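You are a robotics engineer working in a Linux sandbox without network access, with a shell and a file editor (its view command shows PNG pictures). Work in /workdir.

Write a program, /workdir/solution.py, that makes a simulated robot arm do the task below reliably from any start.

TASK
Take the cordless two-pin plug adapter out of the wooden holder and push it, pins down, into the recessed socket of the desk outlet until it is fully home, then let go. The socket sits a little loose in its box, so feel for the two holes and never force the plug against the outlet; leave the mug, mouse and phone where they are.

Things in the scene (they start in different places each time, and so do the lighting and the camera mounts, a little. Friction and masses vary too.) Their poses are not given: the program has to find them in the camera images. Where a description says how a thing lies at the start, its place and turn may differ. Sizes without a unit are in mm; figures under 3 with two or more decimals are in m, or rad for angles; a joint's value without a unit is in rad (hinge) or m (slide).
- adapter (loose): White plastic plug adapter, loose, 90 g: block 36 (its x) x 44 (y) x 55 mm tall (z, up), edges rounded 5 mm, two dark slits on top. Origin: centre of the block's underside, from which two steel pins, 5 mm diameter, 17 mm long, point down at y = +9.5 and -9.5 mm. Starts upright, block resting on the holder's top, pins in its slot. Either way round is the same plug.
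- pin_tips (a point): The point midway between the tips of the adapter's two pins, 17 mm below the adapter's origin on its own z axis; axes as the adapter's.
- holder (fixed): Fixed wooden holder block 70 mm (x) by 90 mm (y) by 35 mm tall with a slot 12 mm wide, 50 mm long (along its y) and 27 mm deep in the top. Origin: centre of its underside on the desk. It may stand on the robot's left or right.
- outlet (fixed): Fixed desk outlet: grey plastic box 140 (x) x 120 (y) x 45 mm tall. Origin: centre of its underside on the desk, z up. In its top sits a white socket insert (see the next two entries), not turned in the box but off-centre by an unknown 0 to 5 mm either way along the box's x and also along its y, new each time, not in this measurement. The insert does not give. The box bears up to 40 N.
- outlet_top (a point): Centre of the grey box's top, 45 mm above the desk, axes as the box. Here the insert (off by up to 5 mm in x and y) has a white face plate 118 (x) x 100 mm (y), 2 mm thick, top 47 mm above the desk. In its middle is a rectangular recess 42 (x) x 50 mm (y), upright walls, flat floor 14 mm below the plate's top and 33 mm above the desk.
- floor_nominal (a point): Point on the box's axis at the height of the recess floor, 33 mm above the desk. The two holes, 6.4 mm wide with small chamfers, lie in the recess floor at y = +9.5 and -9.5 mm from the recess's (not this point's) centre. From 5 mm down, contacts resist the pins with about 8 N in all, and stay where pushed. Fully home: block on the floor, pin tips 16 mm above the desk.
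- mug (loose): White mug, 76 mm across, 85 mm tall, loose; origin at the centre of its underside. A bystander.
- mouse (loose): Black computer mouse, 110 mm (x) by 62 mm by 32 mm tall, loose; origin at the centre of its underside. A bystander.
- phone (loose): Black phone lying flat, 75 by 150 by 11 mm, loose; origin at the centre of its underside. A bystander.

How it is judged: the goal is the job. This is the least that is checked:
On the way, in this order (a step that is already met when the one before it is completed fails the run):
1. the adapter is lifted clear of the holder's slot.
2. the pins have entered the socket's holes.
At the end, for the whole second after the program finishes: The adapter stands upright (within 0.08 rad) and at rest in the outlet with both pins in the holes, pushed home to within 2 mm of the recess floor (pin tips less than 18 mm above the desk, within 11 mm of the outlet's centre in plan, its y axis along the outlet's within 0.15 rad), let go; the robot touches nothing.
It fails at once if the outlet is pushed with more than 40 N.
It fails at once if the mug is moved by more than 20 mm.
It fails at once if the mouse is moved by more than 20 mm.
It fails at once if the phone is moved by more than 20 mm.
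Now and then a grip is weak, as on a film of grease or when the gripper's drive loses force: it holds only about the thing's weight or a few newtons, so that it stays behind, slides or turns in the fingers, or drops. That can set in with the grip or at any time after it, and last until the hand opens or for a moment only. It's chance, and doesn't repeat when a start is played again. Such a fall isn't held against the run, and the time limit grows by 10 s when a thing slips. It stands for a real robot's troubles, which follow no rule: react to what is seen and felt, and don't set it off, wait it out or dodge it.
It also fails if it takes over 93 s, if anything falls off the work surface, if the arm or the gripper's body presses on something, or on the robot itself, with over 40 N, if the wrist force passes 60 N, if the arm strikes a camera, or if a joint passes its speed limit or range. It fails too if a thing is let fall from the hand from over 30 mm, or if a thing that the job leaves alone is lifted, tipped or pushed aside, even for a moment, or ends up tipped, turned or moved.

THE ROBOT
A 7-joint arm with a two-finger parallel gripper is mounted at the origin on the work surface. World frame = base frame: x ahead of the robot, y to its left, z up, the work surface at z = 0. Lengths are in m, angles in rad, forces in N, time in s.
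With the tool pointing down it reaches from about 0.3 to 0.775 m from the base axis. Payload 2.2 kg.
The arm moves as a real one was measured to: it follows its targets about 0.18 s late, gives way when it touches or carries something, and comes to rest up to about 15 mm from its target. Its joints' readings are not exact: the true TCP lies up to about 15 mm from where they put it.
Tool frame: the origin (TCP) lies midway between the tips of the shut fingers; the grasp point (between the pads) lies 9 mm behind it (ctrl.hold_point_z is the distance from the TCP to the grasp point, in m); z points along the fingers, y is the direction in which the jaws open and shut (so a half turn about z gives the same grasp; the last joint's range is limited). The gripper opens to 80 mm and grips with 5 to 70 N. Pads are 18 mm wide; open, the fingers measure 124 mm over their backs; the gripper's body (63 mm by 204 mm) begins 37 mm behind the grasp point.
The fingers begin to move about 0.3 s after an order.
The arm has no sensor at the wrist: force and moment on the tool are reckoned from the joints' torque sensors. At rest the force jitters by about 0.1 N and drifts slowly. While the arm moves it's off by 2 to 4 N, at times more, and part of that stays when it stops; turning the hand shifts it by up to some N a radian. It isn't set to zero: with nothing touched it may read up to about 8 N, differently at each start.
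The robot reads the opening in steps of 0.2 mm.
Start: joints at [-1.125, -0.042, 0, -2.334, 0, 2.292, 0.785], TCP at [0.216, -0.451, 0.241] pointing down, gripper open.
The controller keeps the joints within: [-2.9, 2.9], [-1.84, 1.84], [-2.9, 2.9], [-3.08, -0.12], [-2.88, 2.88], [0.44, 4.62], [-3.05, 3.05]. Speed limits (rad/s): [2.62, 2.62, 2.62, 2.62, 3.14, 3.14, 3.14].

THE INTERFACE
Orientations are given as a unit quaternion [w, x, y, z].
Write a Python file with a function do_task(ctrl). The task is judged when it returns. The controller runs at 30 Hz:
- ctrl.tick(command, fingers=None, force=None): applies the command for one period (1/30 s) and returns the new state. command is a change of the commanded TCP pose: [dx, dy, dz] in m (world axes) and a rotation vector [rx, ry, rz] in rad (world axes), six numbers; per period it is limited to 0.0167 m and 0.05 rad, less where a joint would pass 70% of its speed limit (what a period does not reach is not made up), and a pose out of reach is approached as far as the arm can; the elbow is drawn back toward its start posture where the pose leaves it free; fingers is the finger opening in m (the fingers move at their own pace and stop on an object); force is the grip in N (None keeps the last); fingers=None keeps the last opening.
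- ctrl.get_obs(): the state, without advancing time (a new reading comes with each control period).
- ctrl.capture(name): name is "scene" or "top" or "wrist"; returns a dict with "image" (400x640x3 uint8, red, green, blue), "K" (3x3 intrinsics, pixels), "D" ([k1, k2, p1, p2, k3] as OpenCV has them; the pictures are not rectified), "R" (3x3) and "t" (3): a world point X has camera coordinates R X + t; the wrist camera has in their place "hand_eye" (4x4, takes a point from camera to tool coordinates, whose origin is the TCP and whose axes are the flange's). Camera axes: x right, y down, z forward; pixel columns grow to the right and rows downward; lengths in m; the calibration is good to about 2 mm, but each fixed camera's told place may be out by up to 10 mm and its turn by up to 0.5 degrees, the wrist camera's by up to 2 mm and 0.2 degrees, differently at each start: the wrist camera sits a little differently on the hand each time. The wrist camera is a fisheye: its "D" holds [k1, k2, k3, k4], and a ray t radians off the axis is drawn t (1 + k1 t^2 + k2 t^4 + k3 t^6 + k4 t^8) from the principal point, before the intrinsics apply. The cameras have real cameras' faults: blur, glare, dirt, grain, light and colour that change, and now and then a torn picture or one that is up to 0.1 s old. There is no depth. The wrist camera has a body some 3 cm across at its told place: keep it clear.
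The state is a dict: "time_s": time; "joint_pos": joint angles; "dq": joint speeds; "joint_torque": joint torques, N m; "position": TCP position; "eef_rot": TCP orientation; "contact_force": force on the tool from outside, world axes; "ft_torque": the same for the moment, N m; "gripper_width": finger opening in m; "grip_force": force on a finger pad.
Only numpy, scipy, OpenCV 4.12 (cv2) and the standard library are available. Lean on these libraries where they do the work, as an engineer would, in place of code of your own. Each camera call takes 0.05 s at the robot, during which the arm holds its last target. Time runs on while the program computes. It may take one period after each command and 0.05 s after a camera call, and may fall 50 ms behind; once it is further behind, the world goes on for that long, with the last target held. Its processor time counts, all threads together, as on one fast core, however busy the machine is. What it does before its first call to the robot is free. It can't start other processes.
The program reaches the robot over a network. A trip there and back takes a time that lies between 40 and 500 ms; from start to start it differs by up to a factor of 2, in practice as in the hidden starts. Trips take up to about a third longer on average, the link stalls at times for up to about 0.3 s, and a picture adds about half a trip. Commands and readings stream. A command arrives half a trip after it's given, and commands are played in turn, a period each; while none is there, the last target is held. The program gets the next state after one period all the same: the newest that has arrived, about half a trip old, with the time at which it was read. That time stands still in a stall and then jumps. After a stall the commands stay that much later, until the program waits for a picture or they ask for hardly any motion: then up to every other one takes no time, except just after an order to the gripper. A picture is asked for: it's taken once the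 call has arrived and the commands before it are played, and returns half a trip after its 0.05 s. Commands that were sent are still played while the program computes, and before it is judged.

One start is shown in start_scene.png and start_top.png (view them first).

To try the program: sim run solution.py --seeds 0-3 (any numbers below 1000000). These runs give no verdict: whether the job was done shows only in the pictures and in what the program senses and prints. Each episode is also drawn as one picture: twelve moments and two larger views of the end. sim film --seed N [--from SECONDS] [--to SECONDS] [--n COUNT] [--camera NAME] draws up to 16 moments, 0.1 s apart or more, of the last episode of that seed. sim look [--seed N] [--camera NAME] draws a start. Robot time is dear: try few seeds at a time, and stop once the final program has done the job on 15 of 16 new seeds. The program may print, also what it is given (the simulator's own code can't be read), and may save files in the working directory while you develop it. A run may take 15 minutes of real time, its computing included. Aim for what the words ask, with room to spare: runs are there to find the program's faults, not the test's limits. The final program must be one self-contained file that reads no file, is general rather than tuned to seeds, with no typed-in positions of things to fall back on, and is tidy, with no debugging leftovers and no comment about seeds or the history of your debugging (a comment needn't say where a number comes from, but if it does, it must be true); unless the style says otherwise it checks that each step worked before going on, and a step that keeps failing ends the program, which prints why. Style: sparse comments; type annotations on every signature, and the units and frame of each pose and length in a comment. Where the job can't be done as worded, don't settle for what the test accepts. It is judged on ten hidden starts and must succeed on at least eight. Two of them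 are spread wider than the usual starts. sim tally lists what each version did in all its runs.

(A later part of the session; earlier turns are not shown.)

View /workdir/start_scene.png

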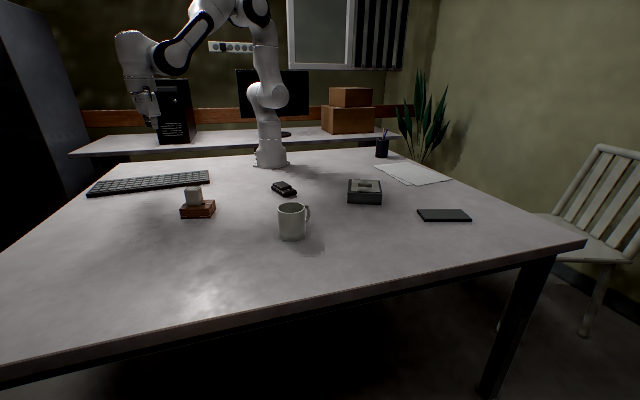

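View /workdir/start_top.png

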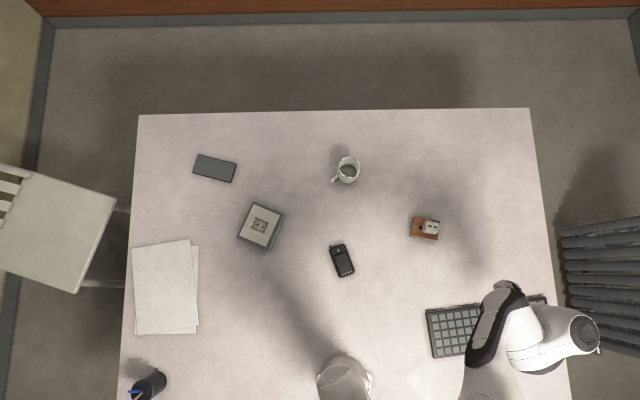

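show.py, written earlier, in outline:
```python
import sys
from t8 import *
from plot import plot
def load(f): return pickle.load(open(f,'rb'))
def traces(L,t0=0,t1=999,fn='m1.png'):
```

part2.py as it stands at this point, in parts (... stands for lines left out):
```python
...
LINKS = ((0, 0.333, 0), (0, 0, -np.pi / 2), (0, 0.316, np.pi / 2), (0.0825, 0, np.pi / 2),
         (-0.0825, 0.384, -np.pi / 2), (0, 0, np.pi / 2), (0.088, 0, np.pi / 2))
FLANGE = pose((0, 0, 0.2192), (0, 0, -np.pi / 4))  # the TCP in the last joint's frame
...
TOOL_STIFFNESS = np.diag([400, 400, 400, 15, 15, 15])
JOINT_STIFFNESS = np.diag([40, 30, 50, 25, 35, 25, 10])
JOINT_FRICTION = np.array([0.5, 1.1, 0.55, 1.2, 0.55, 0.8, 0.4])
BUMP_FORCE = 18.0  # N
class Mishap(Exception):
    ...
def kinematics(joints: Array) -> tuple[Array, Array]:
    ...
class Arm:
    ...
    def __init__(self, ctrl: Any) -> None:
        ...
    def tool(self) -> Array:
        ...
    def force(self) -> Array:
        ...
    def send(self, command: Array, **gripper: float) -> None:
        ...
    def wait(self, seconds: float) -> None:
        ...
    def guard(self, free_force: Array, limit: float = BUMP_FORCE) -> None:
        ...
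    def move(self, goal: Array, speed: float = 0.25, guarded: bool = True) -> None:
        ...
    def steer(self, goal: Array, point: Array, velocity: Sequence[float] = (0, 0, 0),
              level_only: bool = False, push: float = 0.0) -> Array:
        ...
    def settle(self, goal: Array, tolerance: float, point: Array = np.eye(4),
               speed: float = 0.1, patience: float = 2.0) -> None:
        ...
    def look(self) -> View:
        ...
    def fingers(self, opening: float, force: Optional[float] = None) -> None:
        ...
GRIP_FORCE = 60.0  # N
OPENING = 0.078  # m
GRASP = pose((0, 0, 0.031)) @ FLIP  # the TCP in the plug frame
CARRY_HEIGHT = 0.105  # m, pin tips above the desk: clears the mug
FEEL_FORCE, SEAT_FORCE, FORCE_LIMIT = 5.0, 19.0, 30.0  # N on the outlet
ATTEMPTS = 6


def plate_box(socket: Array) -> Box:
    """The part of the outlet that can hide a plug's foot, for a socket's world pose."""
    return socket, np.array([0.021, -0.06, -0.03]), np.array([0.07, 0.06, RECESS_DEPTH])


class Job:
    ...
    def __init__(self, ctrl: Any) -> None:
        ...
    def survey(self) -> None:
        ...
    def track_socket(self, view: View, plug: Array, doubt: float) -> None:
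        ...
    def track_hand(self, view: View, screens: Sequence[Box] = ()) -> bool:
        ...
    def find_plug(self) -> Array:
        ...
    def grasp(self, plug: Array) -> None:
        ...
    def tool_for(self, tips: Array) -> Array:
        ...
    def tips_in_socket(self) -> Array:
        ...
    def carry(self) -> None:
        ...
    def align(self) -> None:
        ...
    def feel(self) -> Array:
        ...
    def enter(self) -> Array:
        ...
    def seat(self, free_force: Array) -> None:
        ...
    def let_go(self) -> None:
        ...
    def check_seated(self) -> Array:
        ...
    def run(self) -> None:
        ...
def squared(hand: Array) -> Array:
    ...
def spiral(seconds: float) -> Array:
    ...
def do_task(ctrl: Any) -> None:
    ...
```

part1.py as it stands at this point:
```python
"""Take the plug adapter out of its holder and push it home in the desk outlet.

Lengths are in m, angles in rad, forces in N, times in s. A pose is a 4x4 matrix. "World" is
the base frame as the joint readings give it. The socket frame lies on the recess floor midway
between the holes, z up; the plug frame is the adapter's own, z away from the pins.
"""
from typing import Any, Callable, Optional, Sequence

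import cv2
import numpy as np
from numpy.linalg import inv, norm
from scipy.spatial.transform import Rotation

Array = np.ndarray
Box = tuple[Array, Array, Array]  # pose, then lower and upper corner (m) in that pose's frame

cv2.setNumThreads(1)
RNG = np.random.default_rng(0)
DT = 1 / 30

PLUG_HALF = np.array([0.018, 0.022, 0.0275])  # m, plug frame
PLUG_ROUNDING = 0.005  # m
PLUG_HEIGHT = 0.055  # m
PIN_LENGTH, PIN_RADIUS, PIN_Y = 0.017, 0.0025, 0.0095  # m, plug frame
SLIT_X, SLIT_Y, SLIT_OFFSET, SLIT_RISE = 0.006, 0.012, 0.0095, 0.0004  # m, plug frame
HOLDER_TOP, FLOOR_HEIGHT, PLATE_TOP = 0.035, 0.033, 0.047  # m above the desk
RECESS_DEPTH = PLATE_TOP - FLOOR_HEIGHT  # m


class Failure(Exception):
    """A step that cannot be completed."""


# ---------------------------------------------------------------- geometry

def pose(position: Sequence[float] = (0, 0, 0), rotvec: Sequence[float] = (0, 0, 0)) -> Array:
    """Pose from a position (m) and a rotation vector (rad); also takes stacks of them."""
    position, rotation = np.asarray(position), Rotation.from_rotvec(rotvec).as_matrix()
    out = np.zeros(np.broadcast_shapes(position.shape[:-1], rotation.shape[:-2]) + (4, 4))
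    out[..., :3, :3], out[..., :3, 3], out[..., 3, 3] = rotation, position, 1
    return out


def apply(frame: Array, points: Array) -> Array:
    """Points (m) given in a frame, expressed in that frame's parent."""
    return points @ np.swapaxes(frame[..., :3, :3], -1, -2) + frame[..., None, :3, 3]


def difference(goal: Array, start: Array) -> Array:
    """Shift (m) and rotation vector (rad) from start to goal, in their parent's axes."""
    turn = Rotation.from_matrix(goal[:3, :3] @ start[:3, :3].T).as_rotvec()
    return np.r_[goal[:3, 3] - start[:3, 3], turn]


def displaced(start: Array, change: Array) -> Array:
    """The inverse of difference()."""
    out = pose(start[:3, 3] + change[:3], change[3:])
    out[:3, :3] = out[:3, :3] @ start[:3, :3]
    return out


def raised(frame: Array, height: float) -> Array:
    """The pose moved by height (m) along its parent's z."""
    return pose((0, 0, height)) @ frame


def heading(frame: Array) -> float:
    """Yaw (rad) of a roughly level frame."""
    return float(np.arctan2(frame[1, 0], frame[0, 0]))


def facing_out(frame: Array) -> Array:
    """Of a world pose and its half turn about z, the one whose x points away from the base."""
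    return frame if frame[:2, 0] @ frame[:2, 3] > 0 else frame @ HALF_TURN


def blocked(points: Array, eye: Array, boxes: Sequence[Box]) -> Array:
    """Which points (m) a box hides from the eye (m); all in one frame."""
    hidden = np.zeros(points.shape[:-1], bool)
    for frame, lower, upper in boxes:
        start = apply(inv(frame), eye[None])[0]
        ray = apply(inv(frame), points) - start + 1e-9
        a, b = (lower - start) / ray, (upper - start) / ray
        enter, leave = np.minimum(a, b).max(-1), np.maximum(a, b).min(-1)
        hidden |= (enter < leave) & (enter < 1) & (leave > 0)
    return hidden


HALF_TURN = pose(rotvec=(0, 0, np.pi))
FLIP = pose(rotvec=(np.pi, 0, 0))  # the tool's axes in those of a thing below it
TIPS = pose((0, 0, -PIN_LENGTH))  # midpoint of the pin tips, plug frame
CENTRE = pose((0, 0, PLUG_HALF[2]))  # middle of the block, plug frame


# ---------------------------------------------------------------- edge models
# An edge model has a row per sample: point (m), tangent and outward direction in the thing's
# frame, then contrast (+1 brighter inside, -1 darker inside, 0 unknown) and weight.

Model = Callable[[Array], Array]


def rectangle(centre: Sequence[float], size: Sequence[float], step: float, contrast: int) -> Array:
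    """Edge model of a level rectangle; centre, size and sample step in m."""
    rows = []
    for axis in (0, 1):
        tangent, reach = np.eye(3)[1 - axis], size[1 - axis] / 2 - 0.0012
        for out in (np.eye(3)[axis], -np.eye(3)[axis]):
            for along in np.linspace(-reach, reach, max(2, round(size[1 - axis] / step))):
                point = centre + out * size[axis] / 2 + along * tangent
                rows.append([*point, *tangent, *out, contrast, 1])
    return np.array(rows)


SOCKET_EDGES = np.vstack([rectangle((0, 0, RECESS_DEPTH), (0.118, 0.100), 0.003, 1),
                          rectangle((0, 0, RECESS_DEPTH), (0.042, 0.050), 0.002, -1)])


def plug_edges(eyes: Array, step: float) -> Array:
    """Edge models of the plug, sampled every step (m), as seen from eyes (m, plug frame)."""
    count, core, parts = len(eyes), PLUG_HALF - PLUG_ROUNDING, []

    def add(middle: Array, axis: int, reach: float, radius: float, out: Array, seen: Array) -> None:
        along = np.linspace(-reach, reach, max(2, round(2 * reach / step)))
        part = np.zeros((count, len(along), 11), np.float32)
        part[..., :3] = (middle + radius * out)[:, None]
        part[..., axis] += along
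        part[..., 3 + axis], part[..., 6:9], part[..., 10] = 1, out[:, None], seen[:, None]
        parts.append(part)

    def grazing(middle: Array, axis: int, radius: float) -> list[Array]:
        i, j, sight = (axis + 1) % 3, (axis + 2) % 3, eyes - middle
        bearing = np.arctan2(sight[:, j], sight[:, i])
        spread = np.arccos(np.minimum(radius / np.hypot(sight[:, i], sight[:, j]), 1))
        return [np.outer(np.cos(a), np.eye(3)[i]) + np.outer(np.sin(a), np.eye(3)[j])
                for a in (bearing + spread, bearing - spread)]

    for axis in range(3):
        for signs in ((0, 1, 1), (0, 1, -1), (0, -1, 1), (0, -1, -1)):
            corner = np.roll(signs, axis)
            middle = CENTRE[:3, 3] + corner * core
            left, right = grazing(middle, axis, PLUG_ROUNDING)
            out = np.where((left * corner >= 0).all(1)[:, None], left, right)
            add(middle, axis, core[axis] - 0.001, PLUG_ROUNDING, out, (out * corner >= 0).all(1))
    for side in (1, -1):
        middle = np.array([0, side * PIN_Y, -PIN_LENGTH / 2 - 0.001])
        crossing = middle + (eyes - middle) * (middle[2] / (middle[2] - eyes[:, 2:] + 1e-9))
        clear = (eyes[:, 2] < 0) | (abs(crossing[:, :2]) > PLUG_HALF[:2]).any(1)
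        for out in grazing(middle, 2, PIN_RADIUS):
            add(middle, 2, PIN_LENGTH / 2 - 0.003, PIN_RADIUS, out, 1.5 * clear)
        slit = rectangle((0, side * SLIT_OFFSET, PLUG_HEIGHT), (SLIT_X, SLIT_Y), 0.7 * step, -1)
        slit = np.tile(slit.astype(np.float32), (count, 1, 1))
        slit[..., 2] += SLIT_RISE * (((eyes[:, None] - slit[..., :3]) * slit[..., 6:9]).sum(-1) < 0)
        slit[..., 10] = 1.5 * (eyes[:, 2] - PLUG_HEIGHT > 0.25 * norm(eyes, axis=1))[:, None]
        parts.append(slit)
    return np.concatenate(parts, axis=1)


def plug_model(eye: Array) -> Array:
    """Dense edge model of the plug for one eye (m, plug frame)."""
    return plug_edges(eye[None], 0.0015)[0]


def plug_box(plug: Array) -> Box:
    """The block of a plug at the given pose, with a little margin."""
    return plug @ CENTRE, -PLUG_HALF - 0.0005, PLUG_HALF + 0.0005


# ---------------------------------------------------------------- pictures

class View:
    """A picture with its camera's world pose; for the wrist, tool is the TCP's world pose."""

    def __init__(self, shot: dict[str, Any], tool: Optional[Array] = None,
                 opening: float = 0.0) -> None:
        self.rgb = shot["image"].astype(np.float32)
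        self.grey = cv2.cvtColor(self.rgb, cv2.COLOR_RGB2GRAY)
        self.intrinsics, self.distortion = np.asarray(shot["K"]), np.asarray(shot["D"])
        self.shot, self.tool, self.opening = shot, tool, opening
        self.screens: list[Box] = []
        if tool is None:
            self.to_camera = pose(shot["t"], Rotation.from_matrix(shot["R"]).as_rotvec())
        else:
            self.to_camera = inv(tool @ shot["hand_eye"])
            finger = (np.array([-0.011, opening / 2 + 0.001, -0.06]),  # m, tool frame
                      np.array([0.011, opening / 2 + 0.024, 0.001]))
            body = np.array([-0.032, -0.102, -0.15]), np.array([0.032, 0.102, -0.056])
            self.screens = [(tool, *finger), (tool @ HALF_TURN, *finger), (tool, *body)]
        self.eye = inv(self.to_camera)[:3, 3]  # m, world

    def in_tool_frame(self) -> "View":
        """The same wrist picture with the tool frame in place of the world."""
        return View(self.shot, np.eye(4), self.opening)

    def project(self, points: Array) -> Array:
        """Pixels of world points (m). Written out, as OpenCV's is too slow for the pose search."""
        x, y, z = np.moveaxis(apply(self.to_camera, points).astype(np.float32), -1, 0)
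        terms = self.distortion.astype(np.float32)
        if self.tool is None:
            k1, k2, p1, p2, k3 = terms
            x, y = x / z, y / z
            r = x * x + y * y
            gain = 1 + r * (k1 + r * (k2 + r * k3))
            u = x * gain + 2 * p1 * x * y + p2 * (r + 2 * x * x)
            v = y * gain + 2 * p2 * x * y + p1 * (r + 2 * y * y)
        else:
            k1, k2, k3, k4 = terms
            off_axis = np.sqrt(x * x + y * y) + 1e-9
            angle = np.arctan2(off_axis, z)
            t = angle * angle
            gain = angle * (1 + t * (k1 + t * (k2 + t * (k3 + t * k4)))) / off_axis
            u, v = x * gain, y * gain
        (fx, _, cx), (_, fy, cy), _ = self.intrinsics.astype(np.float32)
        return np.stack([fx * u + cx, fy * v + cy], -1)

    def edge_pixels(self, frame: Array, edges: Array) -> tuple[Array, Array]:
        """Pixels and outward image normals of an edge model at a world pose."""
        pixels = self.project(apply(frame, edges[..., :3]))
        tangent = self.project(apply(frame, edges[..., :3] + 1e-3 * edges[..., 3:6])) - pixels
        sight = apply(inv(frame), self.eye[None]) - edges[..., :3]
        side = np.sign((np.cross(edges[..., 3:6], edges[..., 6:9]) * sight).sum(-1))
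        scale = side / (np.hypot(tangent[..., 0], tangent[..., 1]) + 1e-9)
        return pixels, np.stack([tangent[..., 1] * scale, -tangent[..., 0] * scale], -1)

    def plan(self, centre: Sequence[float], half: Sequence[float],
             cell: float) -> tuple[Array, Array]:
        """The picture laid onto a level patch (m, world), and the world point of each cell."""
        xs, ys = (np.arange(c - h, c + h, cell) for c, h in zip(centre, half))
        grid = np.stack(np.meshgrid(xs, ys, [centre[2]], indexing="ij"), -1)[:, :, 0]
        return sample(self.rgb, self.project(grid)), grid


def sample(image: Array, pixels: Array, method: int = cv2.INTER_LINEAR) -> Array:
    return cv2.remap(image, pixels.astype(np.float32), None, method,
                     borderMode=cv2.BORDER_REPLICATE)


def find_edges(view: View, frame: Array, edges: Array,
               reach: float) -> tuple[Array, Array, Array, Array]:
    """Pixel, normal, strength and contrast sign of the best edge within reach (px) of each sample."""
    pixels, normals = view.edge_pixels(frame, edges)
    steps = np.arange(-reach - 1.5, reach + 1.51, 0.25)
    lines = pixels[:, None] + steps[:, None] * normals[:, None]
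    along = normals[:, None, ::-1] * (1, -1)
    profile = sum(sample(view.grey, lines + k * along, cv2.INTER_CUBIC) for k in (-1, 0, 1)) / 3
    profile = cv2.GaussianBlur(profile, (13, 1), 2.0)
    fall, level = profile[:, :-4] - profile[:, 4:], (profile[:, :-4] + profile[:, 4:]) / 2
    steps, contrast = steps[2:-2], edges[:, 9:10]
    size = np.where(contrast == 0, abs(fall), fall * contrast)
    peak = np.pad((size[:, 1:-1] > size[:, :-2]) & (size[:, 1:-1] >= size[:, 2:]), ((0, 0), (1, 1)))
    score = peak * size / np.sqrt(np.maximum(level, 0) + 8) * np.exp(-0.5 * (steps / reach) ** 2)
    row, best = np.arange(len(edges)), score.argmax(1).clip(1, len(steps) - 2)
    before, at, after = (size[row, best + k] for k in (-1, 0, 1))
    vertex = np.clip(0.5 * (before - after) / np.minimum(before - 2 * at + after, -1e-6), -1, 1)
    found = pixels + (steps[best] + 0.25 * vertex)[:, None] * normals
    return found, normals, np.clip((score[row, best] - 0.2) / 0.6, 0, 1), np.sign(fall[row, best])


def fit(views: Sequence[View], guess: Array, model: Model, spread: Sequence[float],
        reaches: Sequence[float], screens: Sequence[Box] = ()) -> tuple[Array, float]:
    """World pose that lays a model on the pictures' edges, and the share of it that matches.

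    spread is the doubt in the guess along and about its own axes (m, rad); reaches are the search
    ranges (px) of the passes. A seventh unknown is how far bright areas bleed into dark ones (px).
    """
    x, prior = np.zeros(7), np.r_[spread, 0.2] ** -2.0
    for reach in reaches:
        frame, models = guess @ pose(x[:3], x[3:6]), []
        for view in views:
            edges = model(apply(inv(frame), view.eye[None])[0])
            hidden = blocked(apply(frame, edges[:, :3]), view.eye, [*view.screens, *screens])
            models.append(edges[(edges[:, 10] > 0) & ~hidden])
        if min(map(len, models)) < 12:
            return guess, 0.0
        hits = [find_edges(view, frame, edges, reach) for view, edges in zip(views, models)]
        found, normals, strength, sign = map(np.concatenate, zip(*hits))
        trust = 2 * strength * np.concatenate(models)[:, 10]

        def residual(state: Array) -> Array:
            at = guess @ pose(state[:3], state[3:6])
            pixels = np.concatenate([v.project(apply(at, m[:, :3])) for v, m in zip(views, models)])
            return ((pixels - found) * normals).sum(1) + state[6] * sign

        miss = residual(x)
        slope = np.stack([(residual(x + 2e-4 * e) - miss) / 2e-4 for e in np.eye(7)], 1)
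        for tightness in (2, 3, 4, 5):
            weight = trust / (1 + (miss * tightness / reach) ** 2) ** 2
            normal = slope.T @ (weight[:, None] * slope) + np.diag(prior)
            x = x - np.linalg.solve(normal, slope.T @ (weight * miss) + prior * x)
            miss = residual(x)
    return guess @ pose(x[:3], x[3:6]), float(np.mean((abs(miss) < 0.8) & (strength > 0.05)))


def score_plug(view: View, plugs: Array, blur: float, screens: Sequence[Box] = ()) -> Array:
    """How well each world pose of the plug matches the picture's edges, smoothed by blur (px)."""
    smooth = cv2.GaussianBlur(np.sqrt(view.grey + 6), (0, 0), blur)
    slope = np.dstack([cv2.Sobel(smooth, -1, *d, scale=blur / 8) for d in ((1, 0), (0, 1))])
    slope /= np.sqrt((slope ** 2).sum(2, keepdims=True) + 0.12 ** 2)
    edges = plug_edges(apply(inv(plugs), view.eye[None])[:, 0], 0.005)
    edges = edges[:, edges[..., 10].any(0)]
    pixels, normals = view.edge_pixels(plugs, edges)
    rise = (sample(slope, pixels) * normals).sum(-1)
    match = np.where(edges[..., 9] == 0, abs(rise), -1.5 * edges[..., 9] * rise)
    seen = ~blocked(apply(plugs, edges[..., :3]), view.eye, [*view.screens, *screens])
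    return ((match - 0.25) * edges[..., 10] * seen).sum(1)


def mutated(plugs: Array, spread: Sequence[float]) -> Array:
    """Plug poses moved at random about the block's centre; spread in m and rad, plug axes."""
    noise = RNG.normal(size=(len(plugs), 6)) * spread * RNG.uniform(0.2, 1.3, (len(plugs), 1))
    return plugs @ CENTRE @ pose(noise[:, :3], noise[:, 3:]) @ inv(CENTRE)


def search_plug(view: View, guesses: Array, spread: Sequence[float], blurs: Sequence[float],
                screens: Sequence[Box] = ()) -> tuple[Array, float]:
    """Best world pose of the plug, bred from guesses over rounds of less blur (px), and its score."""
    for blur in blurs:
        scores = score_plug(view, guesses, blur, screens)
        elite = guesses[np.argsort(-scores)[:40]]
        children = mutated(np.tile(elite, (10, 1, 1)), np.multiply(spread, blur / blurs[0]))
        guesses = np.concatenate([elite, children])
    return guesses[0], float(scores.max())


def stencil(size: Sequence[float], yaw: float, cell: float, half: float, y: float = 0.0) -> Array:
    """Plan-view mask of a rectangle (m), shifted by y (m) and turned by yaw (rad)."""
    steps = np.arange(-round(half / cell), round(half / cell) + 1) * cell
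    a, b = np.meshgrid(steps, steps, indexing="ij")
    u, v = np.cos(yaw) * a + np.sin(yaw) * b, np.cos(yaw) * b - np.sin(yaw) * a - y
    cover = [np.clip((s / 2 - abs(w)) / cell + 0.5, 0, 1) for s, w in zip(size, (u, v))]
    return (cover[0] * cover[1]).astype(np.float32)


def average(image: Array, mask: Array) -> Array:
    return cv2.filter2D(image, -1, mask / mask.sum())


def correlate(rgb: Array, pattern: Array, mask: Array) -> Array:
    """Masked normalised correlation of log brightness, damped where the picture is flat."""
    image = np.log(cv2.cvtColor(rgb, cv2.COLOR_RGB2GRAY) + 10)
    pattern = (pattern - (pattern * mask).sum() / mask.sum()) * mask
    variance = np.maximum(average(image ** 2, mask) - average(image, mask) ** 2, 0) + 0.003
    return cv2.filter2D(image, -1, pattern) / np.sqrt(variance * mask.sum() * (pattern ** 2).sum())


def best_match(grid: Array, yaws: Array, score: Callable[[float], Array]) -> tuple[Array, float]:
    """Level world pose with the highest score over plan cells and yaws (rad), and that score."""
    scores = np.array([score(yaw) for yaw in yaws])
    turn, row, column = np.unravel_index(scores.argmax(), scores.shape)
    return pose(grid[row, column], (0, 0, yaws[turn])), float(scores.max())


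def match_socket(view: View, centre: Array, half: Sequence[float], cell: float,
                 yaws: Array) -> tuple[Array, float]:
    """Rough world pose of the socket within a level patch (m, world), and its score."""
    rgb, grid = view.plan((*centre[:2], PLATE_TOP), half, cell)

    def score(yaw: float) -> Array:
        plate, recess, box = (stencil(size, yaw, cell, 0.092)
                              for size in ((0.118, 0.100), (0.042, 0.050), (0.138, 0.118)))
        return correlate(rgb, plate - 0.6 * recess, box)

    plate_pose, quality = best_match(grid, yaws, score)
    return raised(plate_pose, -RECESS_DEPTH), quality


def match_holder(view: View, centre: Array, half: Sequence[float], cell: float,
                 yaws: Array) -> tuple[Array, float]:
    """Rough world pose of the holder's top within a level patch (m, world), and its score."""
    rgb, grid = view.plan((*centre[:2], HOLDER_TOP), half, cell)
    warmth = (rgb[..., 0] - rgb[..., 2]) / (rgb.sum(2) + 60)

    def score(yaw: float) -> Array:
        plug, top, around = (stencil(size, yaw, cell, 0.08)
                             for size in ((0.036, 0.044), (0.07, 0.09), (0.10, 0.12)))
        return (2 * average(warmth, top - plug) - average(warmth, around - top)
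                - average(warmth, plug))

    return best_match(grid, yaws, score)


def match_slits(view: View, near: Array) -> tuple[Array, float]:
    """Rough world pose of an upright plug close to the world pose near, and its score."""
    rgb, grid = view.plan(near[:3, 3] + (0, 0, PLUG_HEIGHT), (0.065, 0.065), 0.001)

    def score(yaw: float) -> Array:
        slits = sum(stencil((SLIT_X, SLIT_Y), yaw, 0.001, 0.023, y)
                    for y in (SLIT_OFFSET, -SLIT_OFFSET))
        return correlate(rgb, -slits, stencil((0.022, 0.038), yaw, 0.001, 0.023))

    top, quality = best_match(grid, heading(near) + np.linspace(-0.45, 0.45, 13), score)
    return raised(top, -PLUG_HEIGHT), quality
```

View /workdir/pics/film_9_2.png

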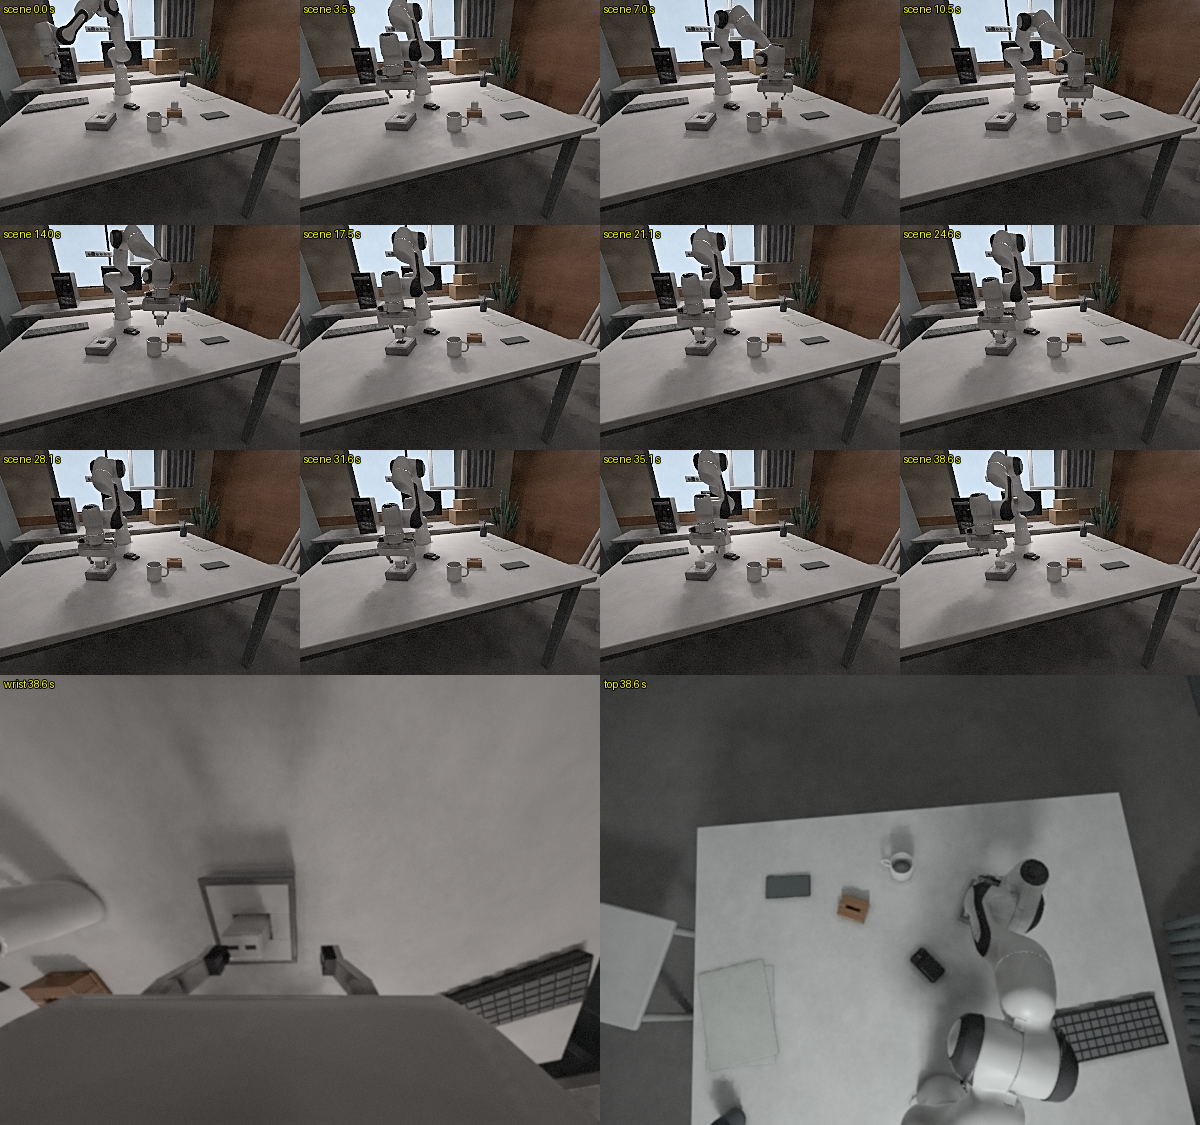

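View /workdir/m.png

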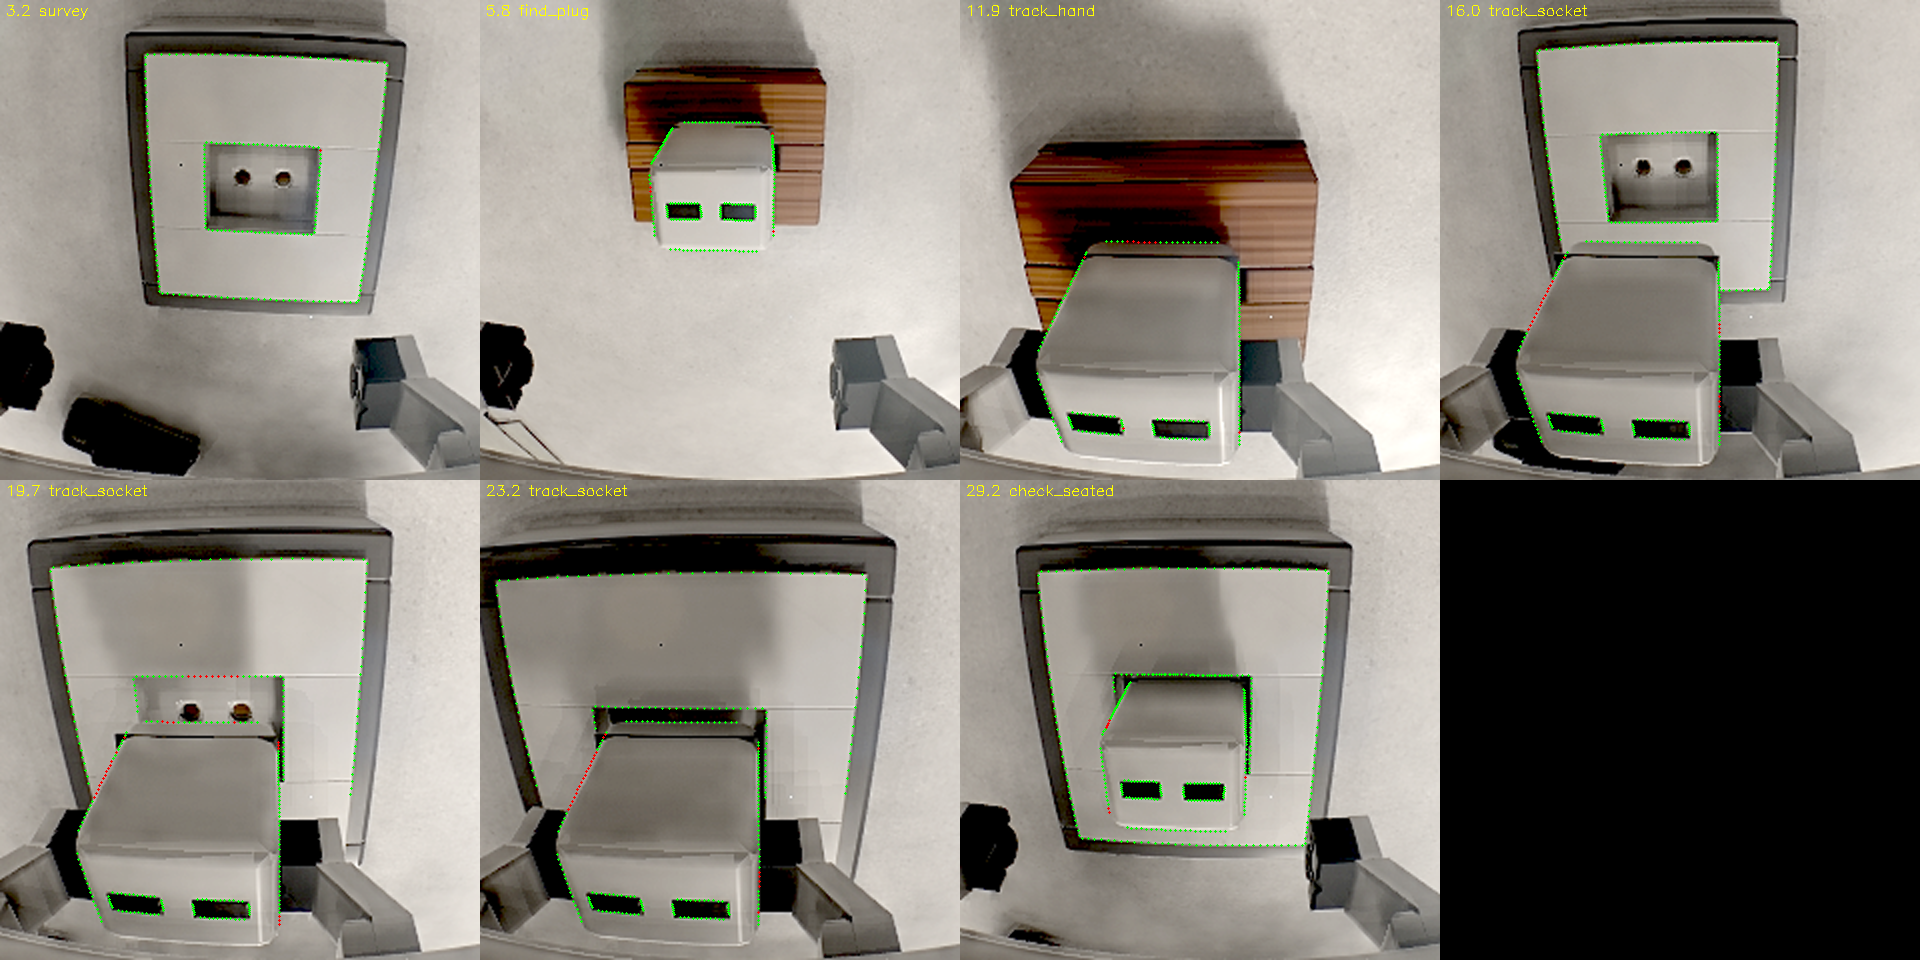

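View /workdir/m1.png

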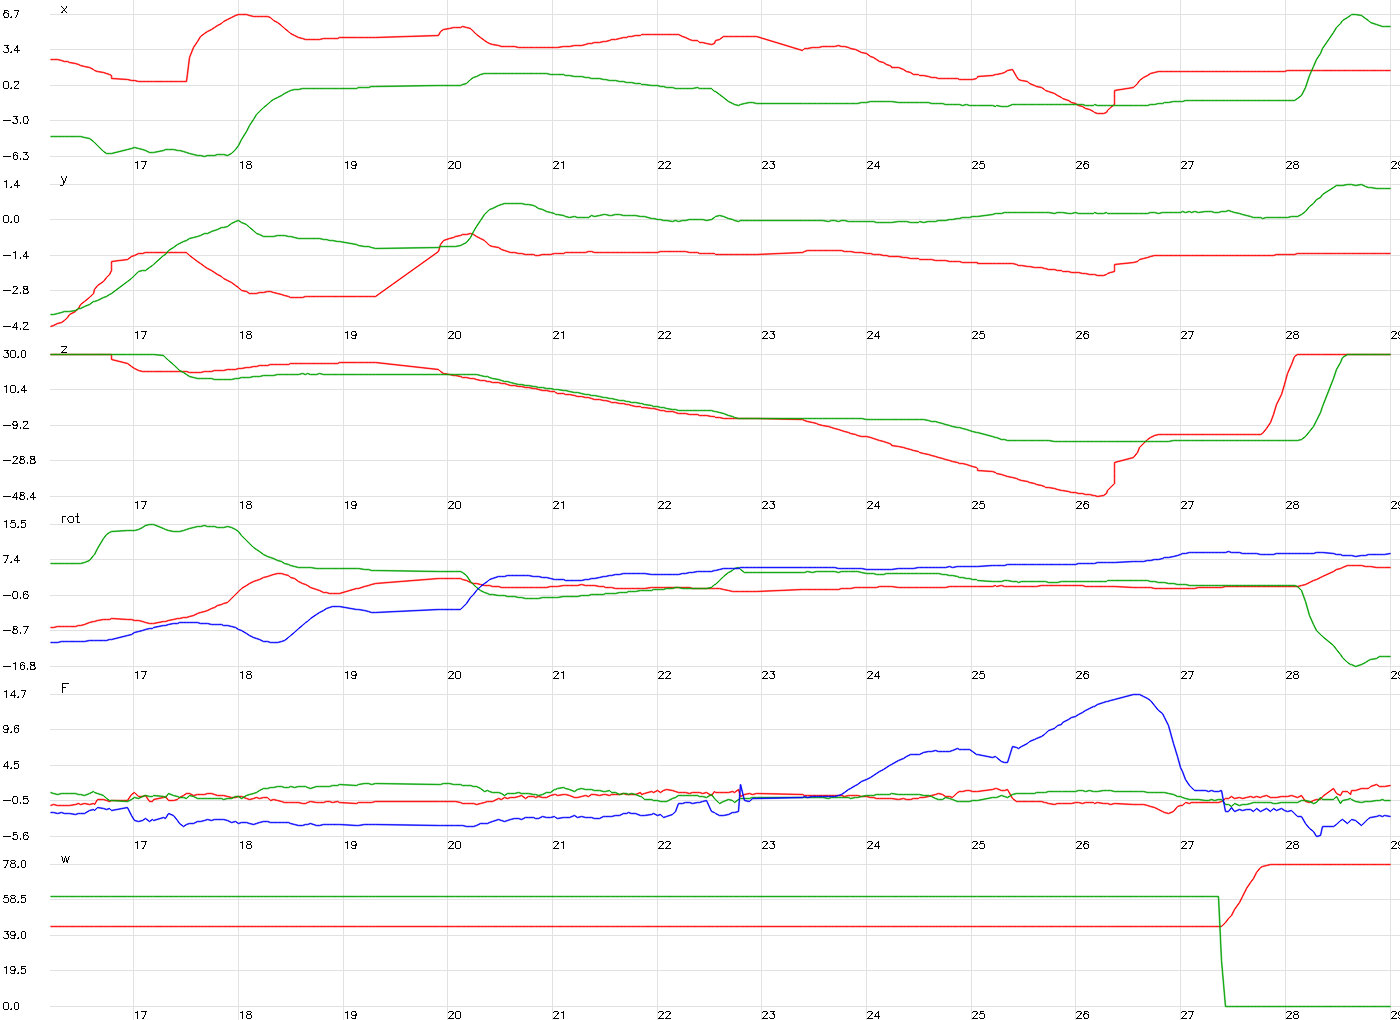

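```bash
cd /workdir; cat > cal.py <<'E'
from show import *
import part1
from scipy.optimize import least_squares
exec(open('part2.py').read().split('def plate_box')[1].join(['def plate_box','']).split('class Job')[0])
data=[];ims=[]
for k,f in enumerate(['d/r_1799216869.2.pkl','d/r_1799216872.9.pkl']):
    L=load(f);S=L['ev'][-1]['socket']
    for s in L['shots'][L['calib']-1:]:
        v=View(*s);T,q=fit([v],S,lambda e:SOCKET_EDGES,[.003]*3+[.01]*3,(8,4,2,2),[plug_box(S)])
        P,q2=fit([v],T,plug_model,[.001,.001,.002,1e-4,1e-4,.03],(3,2,2),[plate_box(T)])
        P2,q3=fit([v],T,plug_model,[.003,.003,.003,.03,.03,.03],(3,2,2),[plate_box(T)])
        print(k,round(q,2),round(q2,2),fmt(inv(T)@P),fmt(inv(T)@P2))
        e=plug_model(apply(inv(P),v.eye[None])[0]);ok=(e[:,10]>0)&~blocked(apply(P,e[:,:3]),v.eye,[*v.screens,plate_box(T)])
        fo,n,w,sg=find_edges(v,P,e[ok],2);data.append((k,v,T,ok,fo,n,w,sg));ims.append(draw(v,[(P,plug_model,[plate_box(T)])],3,60))
sheet(ims,4)
def res(x):
    part1.SLIT_X,part1.SLIT_Y,part1.SLIT_OFFSET,part1.SLIT_RISE=x[:4]*1e-3;part1.PLUG_HALF=np.array([.018-x[4]*1e-3,.022-x[4]*1e-3,.0275]);part1.PLUG_ROUNDING=x[5]*1e-3
    r=[]
    for k,v,T,ok,fo,n,w,sg in data:
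        p=x[7+3*k:10+3*k]*1e-3;P=T@pose((p[0],p[1],0),(0,0,p[2]));e=plug_model(apply(inv(P),v.eye[None])[0])
        if len(e)!=len(ok): return res0*0+5
        e=e[ok];r.append((((v.project(apply(P,e[:,:3]))-fo)*n).sum(1)+x[6]*sg)*np.sqrt(w))
    return np.concatenate(r)
x0=np.r_[6,12,9.5,.4,0,5,0,np.zeros(6)];res0=res(x0)
def jac(x): r=res(x);return np.stack([(res(x+.02*e)-r)/.02 for e in np.eye(len(x))],1)
o=least_squares(res,x0,jac,loss='cauchy',f_scale=.4);print(o.x,np.median(abs(res0)),np.median(abs(o.fun)))
E
python3 cal.py
```

View /workdir/m.png

```text
0 1.0 0.93 [-0.2 -0.8 -0.8 -0.   0.   7.2] [-0.4 -1.  -0.6 -4.1  7.  10.5]
0 0.99 0.88 [-0.3 -0.5 -0.7 -0.   0.   7.9] [-0.7 -0.5 -0.5 -0.3 11.5  6.7]
0 1.0 0.91 [-0.2 -0.7 -0.4 -0.   0.   1.2] [-0.5 -0.8 -0.1 -2.6 10.7  3.4]
0 1.0 0.89 [-0.  -0.7 -1.2 -0.  -0.   6.8] [ 0.  -0.7 -1.4 -1.3 -2.   6.9]
0 0.93 0.87 [-0.2 -0.7 -1.7 -0.   0.   2.4] [ -0.7  -1.2  -0.2 -11.1  17.3   6.6]
0 0.98 0.77 [ 0.1 -0.5 -0.4 -0.   0.   4. ] [-1.1  0.5 -1.  12.3 11.9 -4.9]
1 0.89 0.94 [ 0.8  0.   0.4 -0.   0.  -4.8] [ 0.8 -0.2  0.7 -4.2  4.5 -0.9]
1 1.0 0.84 [ 0.8 -0.   0.  -0.   0.   7.8] [ 0.5 -0.1  0.2 -0.5  7.7  6.9]
1 0.93 0.98 [ 0.8 -0.   0.3 -0.   0.  -5.4] [ 0.7 -0.1  0.5 -1.6  4.  -3.3]
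1 0.93 0.93 [ 0.8  0.1 -0.3  0.  -0.  -3.6] [ 0.8  0.3 -0.3  4.9 -0.8 -5.4]
1 0.92 0.9 [ 0.9 -0.1 -0.2 -0.   0.  -1.3] [ 0.9 -0.3  0.  -4.9  1.1 -1.7]
1 0.93 0.84 [ 0.5  0.4 -0.3  0.   0.  -7.6] [  0.6  -1.    0.5 -16.8  12.7   7.7]
[ 5.99 11.98  9.53  0.16  0.1   5.11  0.07  0.25 -0.7  -0.    0.73  0.05 -0.  ] 0.8733510195489276 0.2950593273116451
```

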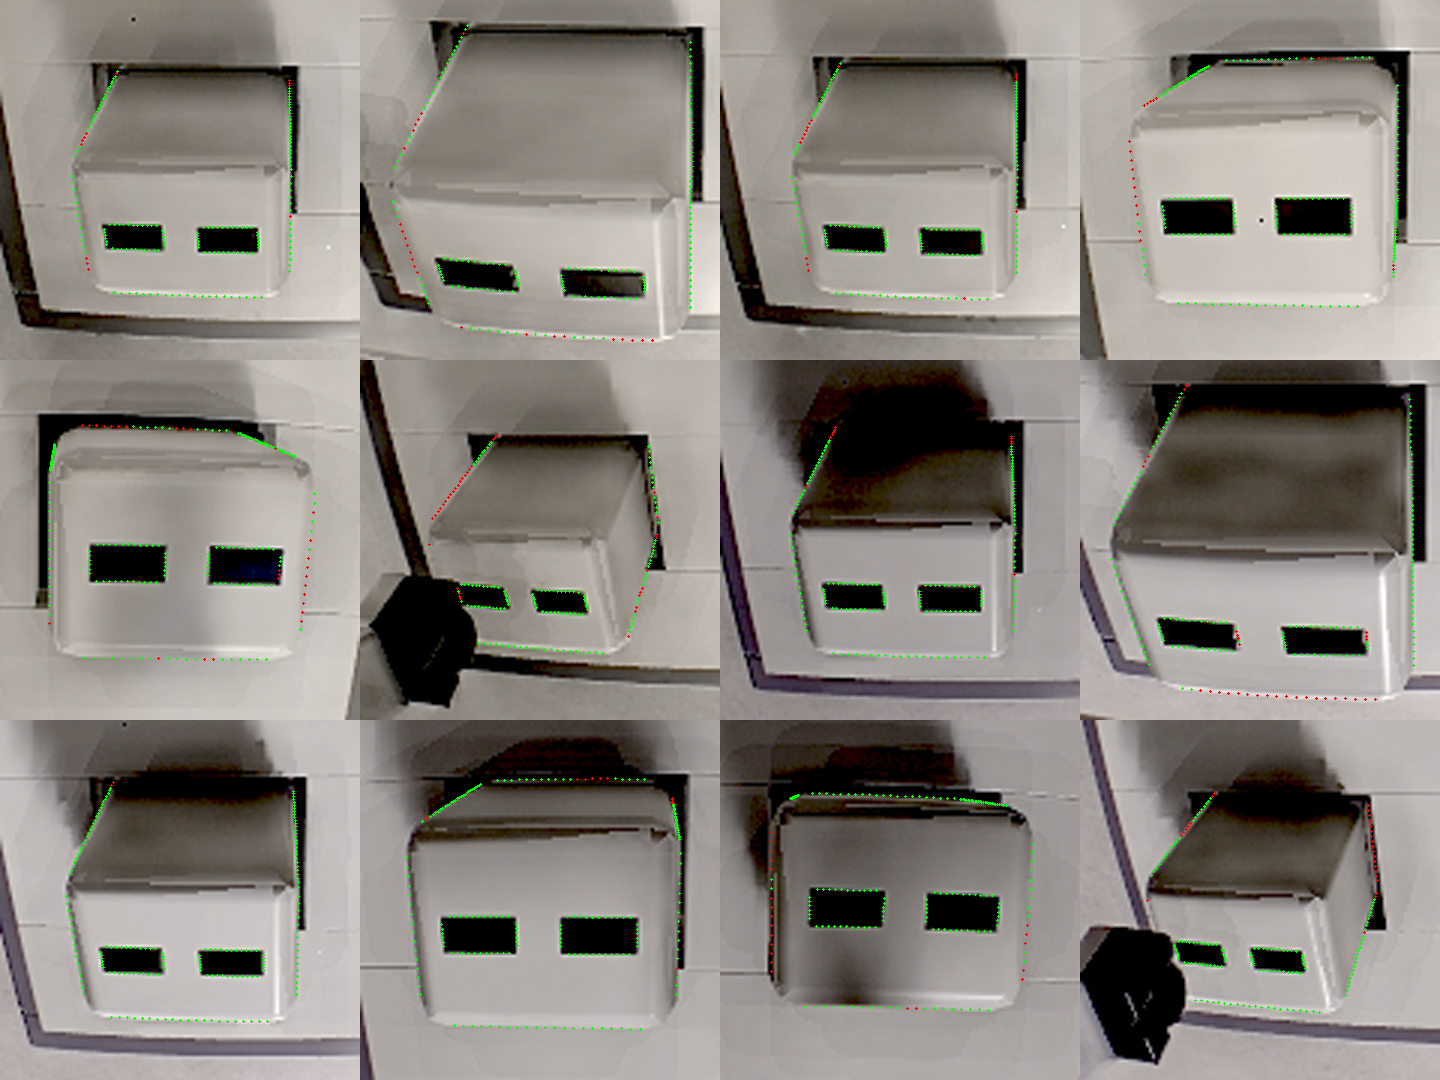

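```bash
cd /workdir; sed -i 's/0.0095, 0.0004  #/0.0095, 0.0002  #/' part1.py; cat part1.py part2.py devtail.py > dev.py; sim run dev.py --seeds 6-13 | grep -v -e 'drawn' -e 'printed:' -e 'grasp  q'
```

```text
seed 6: ran (31.95 s, 1.23 s of it while the program computed)
  peaks (forces smoothed over 0.04 s; joint_speed as a share of its limit): {'wrist_N': 15.84, 'joint_speed': 0.26}
    3.6 survey 574.9 -187.0 37.3 -18.8 -5.9 -150.3 q[1.]
    6.3 find_plug 501.4 151.9 38.9 -19.5 -13.6 -96.8 q[0.97]
    13.0 track_hand True -2.8 -0.9 -30.5 4.4 4.5 1.5 q[0.91 0.97 0.97]
    17.1 track_hand False -2.9 -0.9 -30.6 4.7 5.7 2.5 q[0.9  0.9  0.94]
    20.8 track_hand False -2.9 -0.9 -30.6 4.5 5.2 3.2 q[0.83 0.8  0.9 ]
    20.8 align tips [-0.1 -0.8 17.4] F [-3.7  3.5  0.1] q[]
    23.7 feel tips [-1.1  0.2 -3.6] F [-4.2  2.1  1. ] q[]
    24.4 track_hand False -2.8 -0.9 -30.7 4.1 2.8 3.6 q[0.91 0.91 0.87]
    27.3 seat tips [ -0.7  -0.5 -17.8] F [-5.4  3.5 16.6] q[]
    30.4 check_seated -1.2 -0.2 -0.1 -2.6 24.1 -1.1 q[0.91]
    /workdir/d/r_1799217053.0.pkl
seed 7: ran (33.43 s, 1.06 s of it while the program computed)
  peaks (forces smoothed over 0.04 s; joint_speed as a share of its limit): {'wrist_N': 14.35, 'joint_speed': 0.33}
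    5.0 survey 480.7 280.8 36.1 -16.5 -19.8 343.4 q[1.]
    8.1 find_plug 516.0 -234.4 38.4 -13.3 4.1 -257.9 q[0.93]
    14.8 track_hand False -1.0 0.1 -32.1 -2.1 -8.2 -0.3 q[0.85 0.82 0.85]
    19.4 track_hand False -1.2 0.1 -32.2 -2.8 -7.4 0.2 q[0.89 0.89 0.86]
    22.6 track_hand False -1.2 0.0 -32.2 -3.3 -6.9 -0.0 q[0.85 0.84 0.86]
    22.6 align tips [ 0.3 -2.5 18.7] F [-2.  -1.1 -1.5] q[]
    25.3 feel tips [-0.6 -0.1 -3.1] F [-1.5 -1.   0.9] q[]
    26.1 track_hand False -1.1 -0.1 -32.2 -4.5 -6.8 -0.7 q[0.93 0.93 0.89]
    28.9 seat tips [ -0.6  -0.  -17.4] F [-2.4 -1.9 15.1] q[]
    32.0 check_seated -1.2 -0.8 0.7 -6.2 29.0 -2.7 q[0.89]
    /workdir/d/r_1799217059.0.pkl
seed 8: ran (44.46 s, 1.75 s of it while the program computed)
  peaks (forces smoothed over 0.04 s; joint_speed as a share of its limit): {'wrist_N': 16.49, 'joint_speed': 0.24}
    2.9 survey 533.9 -228.2 36.1 -27.7 -6.6 -108.8 q[1.]
    5.5 find_plug 439.0 200.3 36.4 -12.4 -17.1 306.6 q[0.98]
    11.8 track_hand True -2.8 0.7 -30.9 3.1 -4.4 -0.0 q[0.96 0.96 0.96]
    15.9 track_hand False -2.7 0.7 -30.9 2.8 -7.6 0.7 q[0.9  0.96 0.95]
    19.6 track_hand False -2.7 0.7 -31.0 2.6 -8.4 1.5 q[0.88 0.71 0.93]
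    19.6 align tips [-0.4 -0.9 17.4] F [3.6 0.7 0.6] q[]
    28.8 feel tips [ 1.2  0.1 -1.2] F [ 2.2 -1.2  6.6] q[]
    29.4 track_hand False -2.8 0.6 -31.1 1.2 -10.3 2.9 q[0.92 0.78 0.94]
    the pins have not found the holes
    32.6 track_hand False -2.9 0.7 -31.1 2.2 -8.0 2.8 q[0.92 0.72 0.92]
    32.6 align tips [ 0.6  0.5 19.3] F [ 4.5 -1.  -0.4] q[]
    36.0 feel tips [-2.   0.6 -3.1] F [ 4.6 -0.   3.4] q[]
    36.8 track_hand False -2.9 0.7 -31.2 2.4 -9.6 2.4 q[0.93 0.8  0.92]
    40.0 seat tips [ -1.2   0.1 -18.4] F [ 2.3  1.8 19.5] q[]
    42.9 check_seated -2.2 -0.7 -0.7 -4.1 36.2 9.6 q[0.9]
    /workdir/d/r_1799217085.5.pkl
seed 9: ran (32.11 s, 1.18 s of it while the program computed)
  peaks (forces smoothed over 0.04 s; joint_speed as a share of its limit): {'wrist_N': 17.1, 'joint_speed': 0.26}
    4.1 survey 503.5 70.3 35.9 -24.5 -13.5 441.1 q[1.]
    6.6 find_plug 582.0 -175.7 37.7 -17.3 -2.5 292.1 q[0.98]
    13.2 track_hand True -1.4 -1.1 -30.1 -1.4 -1.9 -0.4 q[0.91 0.91 0.91]
    16.9 track_hand False -1.3 -1.2 -30.1 -3.0 -2.6 -0.1 q[0.92 0.91 0.91]
    20.8 track_hand False -1.3 -1.3 -30.0 -5.4 -1.3 0.5 q[0.83 0.78 0.88]
    20.8 align tips [ 0.3 -2.7 18.3] F [-3.4  1.9 -2.9] q[]
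    23.8 feel tips [-1.6  0.4 -3.3] F [-2.3  2.3 -1.2] q[]
    24.6 track_hand False -1.2 -1.5 -29.9 -6.5 -0.8 0.7 q[0.8  0.79 0.87]
    27.3 seat tips [ -0.5  -0.4 -17.5] F [-6.4  2.2 14.9] q[]
    30.6 check_seated -2.0 -0.7 -0.9 4.0 28.0 0.5 q[0.92]
    /workdir/d/r_1799217055.0.pkl
seed 10: ran (33.88 s, 1.51 s of it while the program computed)
  peaks (forces smoothed over 0.04 s; joint_speed as a share of its limit): {'wrist_N': 16.29, 'joint_speed': 0.49}
    4.2 survey 477.8 -327.5 35.4 -30.7 4.6 363.1 q[1.]
    7.8 find_plug 525.2 259.3 36.2 -8.3 -23.5 -329.0 q[0.98]
    14.3 track_hand True -2.7 0.9 -30.4 5.0 5.6 1.9 q[0.84 0.95 0.96]
    19.1 track_hand True -2.2 0.9 -35.4 -1.5 -11.1 0.7 q[0.53 0.9  0.88]
    22.7 track_hand False -2.2 0.9 -35.4 -1.6 -11.7 1.1 q[0.76 0.76 0.8 ]
    22.7 align tips [-0.1 -0.2 17.6] F [1.1 1.7 1.5] q[]
    25.5 feel tips [-0.5  0.9 -3. ] F [2.  1.6 2.6] q[]
    26.3 track_hand False -2.1 0.9 -35.4 -2.1 -13.2 1.1 q[0.8 0.8 0.8]
    29.3 seat tips [ -0.6  -0.2 -18. ] F [ 1.4  3.6 19.3] q[]
    32.4 check_seated -2.3 -0.6 -1.2 3.2 34.4 4.7 q[0.92]
    /workdir/d/r_1799217139.9.pkl
seed 11: ran (32.27 s, 1.39 s of it while the program computed)
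  peaks (forces smoothed over 0.04 s; joint_speed as a share of its limit): {'wrist_N': 17.99, 'joint_speed': 0.35}
    3.2 survey 481.5 -255.3 35.4 -31.2 -6.4 -347.9 q[1.]
    6.0 find_plug 451.8 93.3 36.9 -7.2 -16.2 -452.8 q[0.95]
    12.9 track_hand True -3.9 -0.8 -31.0 2.0 4.5 0.9 q[0.49 0.87 0.91]
    17.2 track_hand False -3.8 -0.9 -30.9 1.9 5.9 0.5 q[0.9  0.87 0.92]
    20.9 track_hand False -3.6 -0.9 -30.9 1.6 4.0 -1.1 q[0.87 0.88 0.88]
    20.9 align tips [ 1.4 -0.5 18.8] F [-1.5  1.6 -2.8] q[]
    23.8 feel tips [-0.8  0.  -3.2] F [-0.5  1.5 -1.2] q[]
    24.6 track_hand False -3.2 -0.9 -30.8 0.1 -3.0 -1.5 q[0.93 0.94 0.88]
    27.4 seat tips [ -0.3  -0.2 -17.4] F [-4.1  2.8 15.4] q[]
    30.7 check_seated -2.2 -1.1 -0.7 -9.5 18.2 19.7 q[0.88]
    /workdir/d/r_1799217129.2.pkl
seed 12: ran (65.62 s, 2.1 s of it while the program computed)
  peaks (forces smoothed over 0.04 s; joint_speed as a share of its limit): {'wrist_N': 9.06, 'joint_speed': 0.34}
    5.3 survey 432.2 304.4 36.4 -7.7 -21.0 -365.2 q[1.]
    8.3 find_plug 561.5 -174.1 38.3 1.5 -7.8 -307.5 q[0.57]
    14.8 track_hand True -1.2 -0.2 -31.5 -1.4 -13.8 0.2 q[0.58 0.52 0.58]
    19.4 track_hand False -1.6 -0.4 -31.4 -4.9 -4.3 1.6 q[0.82 0.83 0.65]
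    23.2 track_hand False -1.6 -0.7 -31.3 -9.5 -1.0 3.5 q[0.79 0.8  0.74]
    26.2 track_hand False -1.7 -0.8 -31.2 -10.3 0.0 4.9 q[0.78 0.79 0.8 ]
    26.2 align tips [ 1.4  1.2 18.3] F [ 1.9  2.2 -1.7] q[]
    35.6 feel tips [ 1.3  2.1 -0.7] F [0.7 1.7 3.6] q[]
    36.3 track_hand False -1.8 -0.7 -31.2 -8.9 2.2 3.2 q[0.75 0.63 0.77]
    the pins have not found the holes
    39.4 track_hand False -1.9 -0.7 -31.2 -8.9 3.8 3.4 q[0.83 0.82 0.79]
    39.4 align tips [-1.4 -0.6 19.6] F [ 1.5  1.9 -1.7] q[]
    49.2 feel tips [ 1.1  1.3 -0.7] F [-0.4  2.2  4.4] q[]
    50.0 track_hand False -1.9 -0.7 -31.2 -8.8 5.0 2.4 q[0.73 0.74 0.77]
    the pins have not found the holes
    52.8 track_hand False -1.9 -0.7 -31.2 -8.8 4.2 3.5 q[0.83 0.83 0.8 ]
    52.8 align tips [-1.3 -1.2 20.5] F [ 1.8  2.6 -2.4] q[]
    62.7 feel tips [ 2.   0.6 -0.6] F [0.1 1.2 2.2] q[]
    63.5 track_hand False -1.9 -0.7 -31.2 -8.5 4.8 2.5 q[0.73 0.73 0.77]
    the pins have not found the holes
    64.0 enter RAISED the pins do not find the holes
    stopped: the pins do not find the holes
    /workdir/d/r_1799217206.4.pkl
seed 13: ran (31.48 s, 1.12 s of it while the program computed)
  peaks (forces smoothed over 0.04 s; joint_speed as a share of its limit): {'wrist_N': 17.46, 'joint_speed': 0.36}
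    4.6 survey 587.3 120.9 36.7 -10.0 -26.4 -478.9 q[1.]
    6.7 find_plug 511.1 -114.7 37.8 -16.6 -8.9 -223.2 q[0.92]
    12.8 track_hand True -1.8 -1.3 -31.0 0.4 7.5 0.6 q[0.4  0.94 0.94]
    16.9 track_hand False -1.8 -1.4 -31.2 -1.4 4.2 0.5 q[0.95 0.82 0.92]
    20.5 track_hand True -1.6 -1.1 -35.8 -1.1 -23.2 -0.5 q[0.37 0.73 0.77]
    20.5 align tips [ 1.6 -1.3 13.5] F [-0.7  3.3  0.1] q[]
    23.0 feel tips [-1.6 -0.2 -3. ] F [0.7 4.3 2.8] q[]
    24.0 track_hand False -1.2 -1.5 -35.2 -4.6 -19.0 -0.5 q[0.84 0.81 0.79]
    27.0 seat tips [ -0.9  -0.  -18.1] F [-3.3  3.7 19.1] q[]
    30.0 check_seated -2.3 -0.6 -0.3 -19.1 49.1 0.5 q[0.84]
    /workdir/d/r_1799217166.4.pkl
8 run
```

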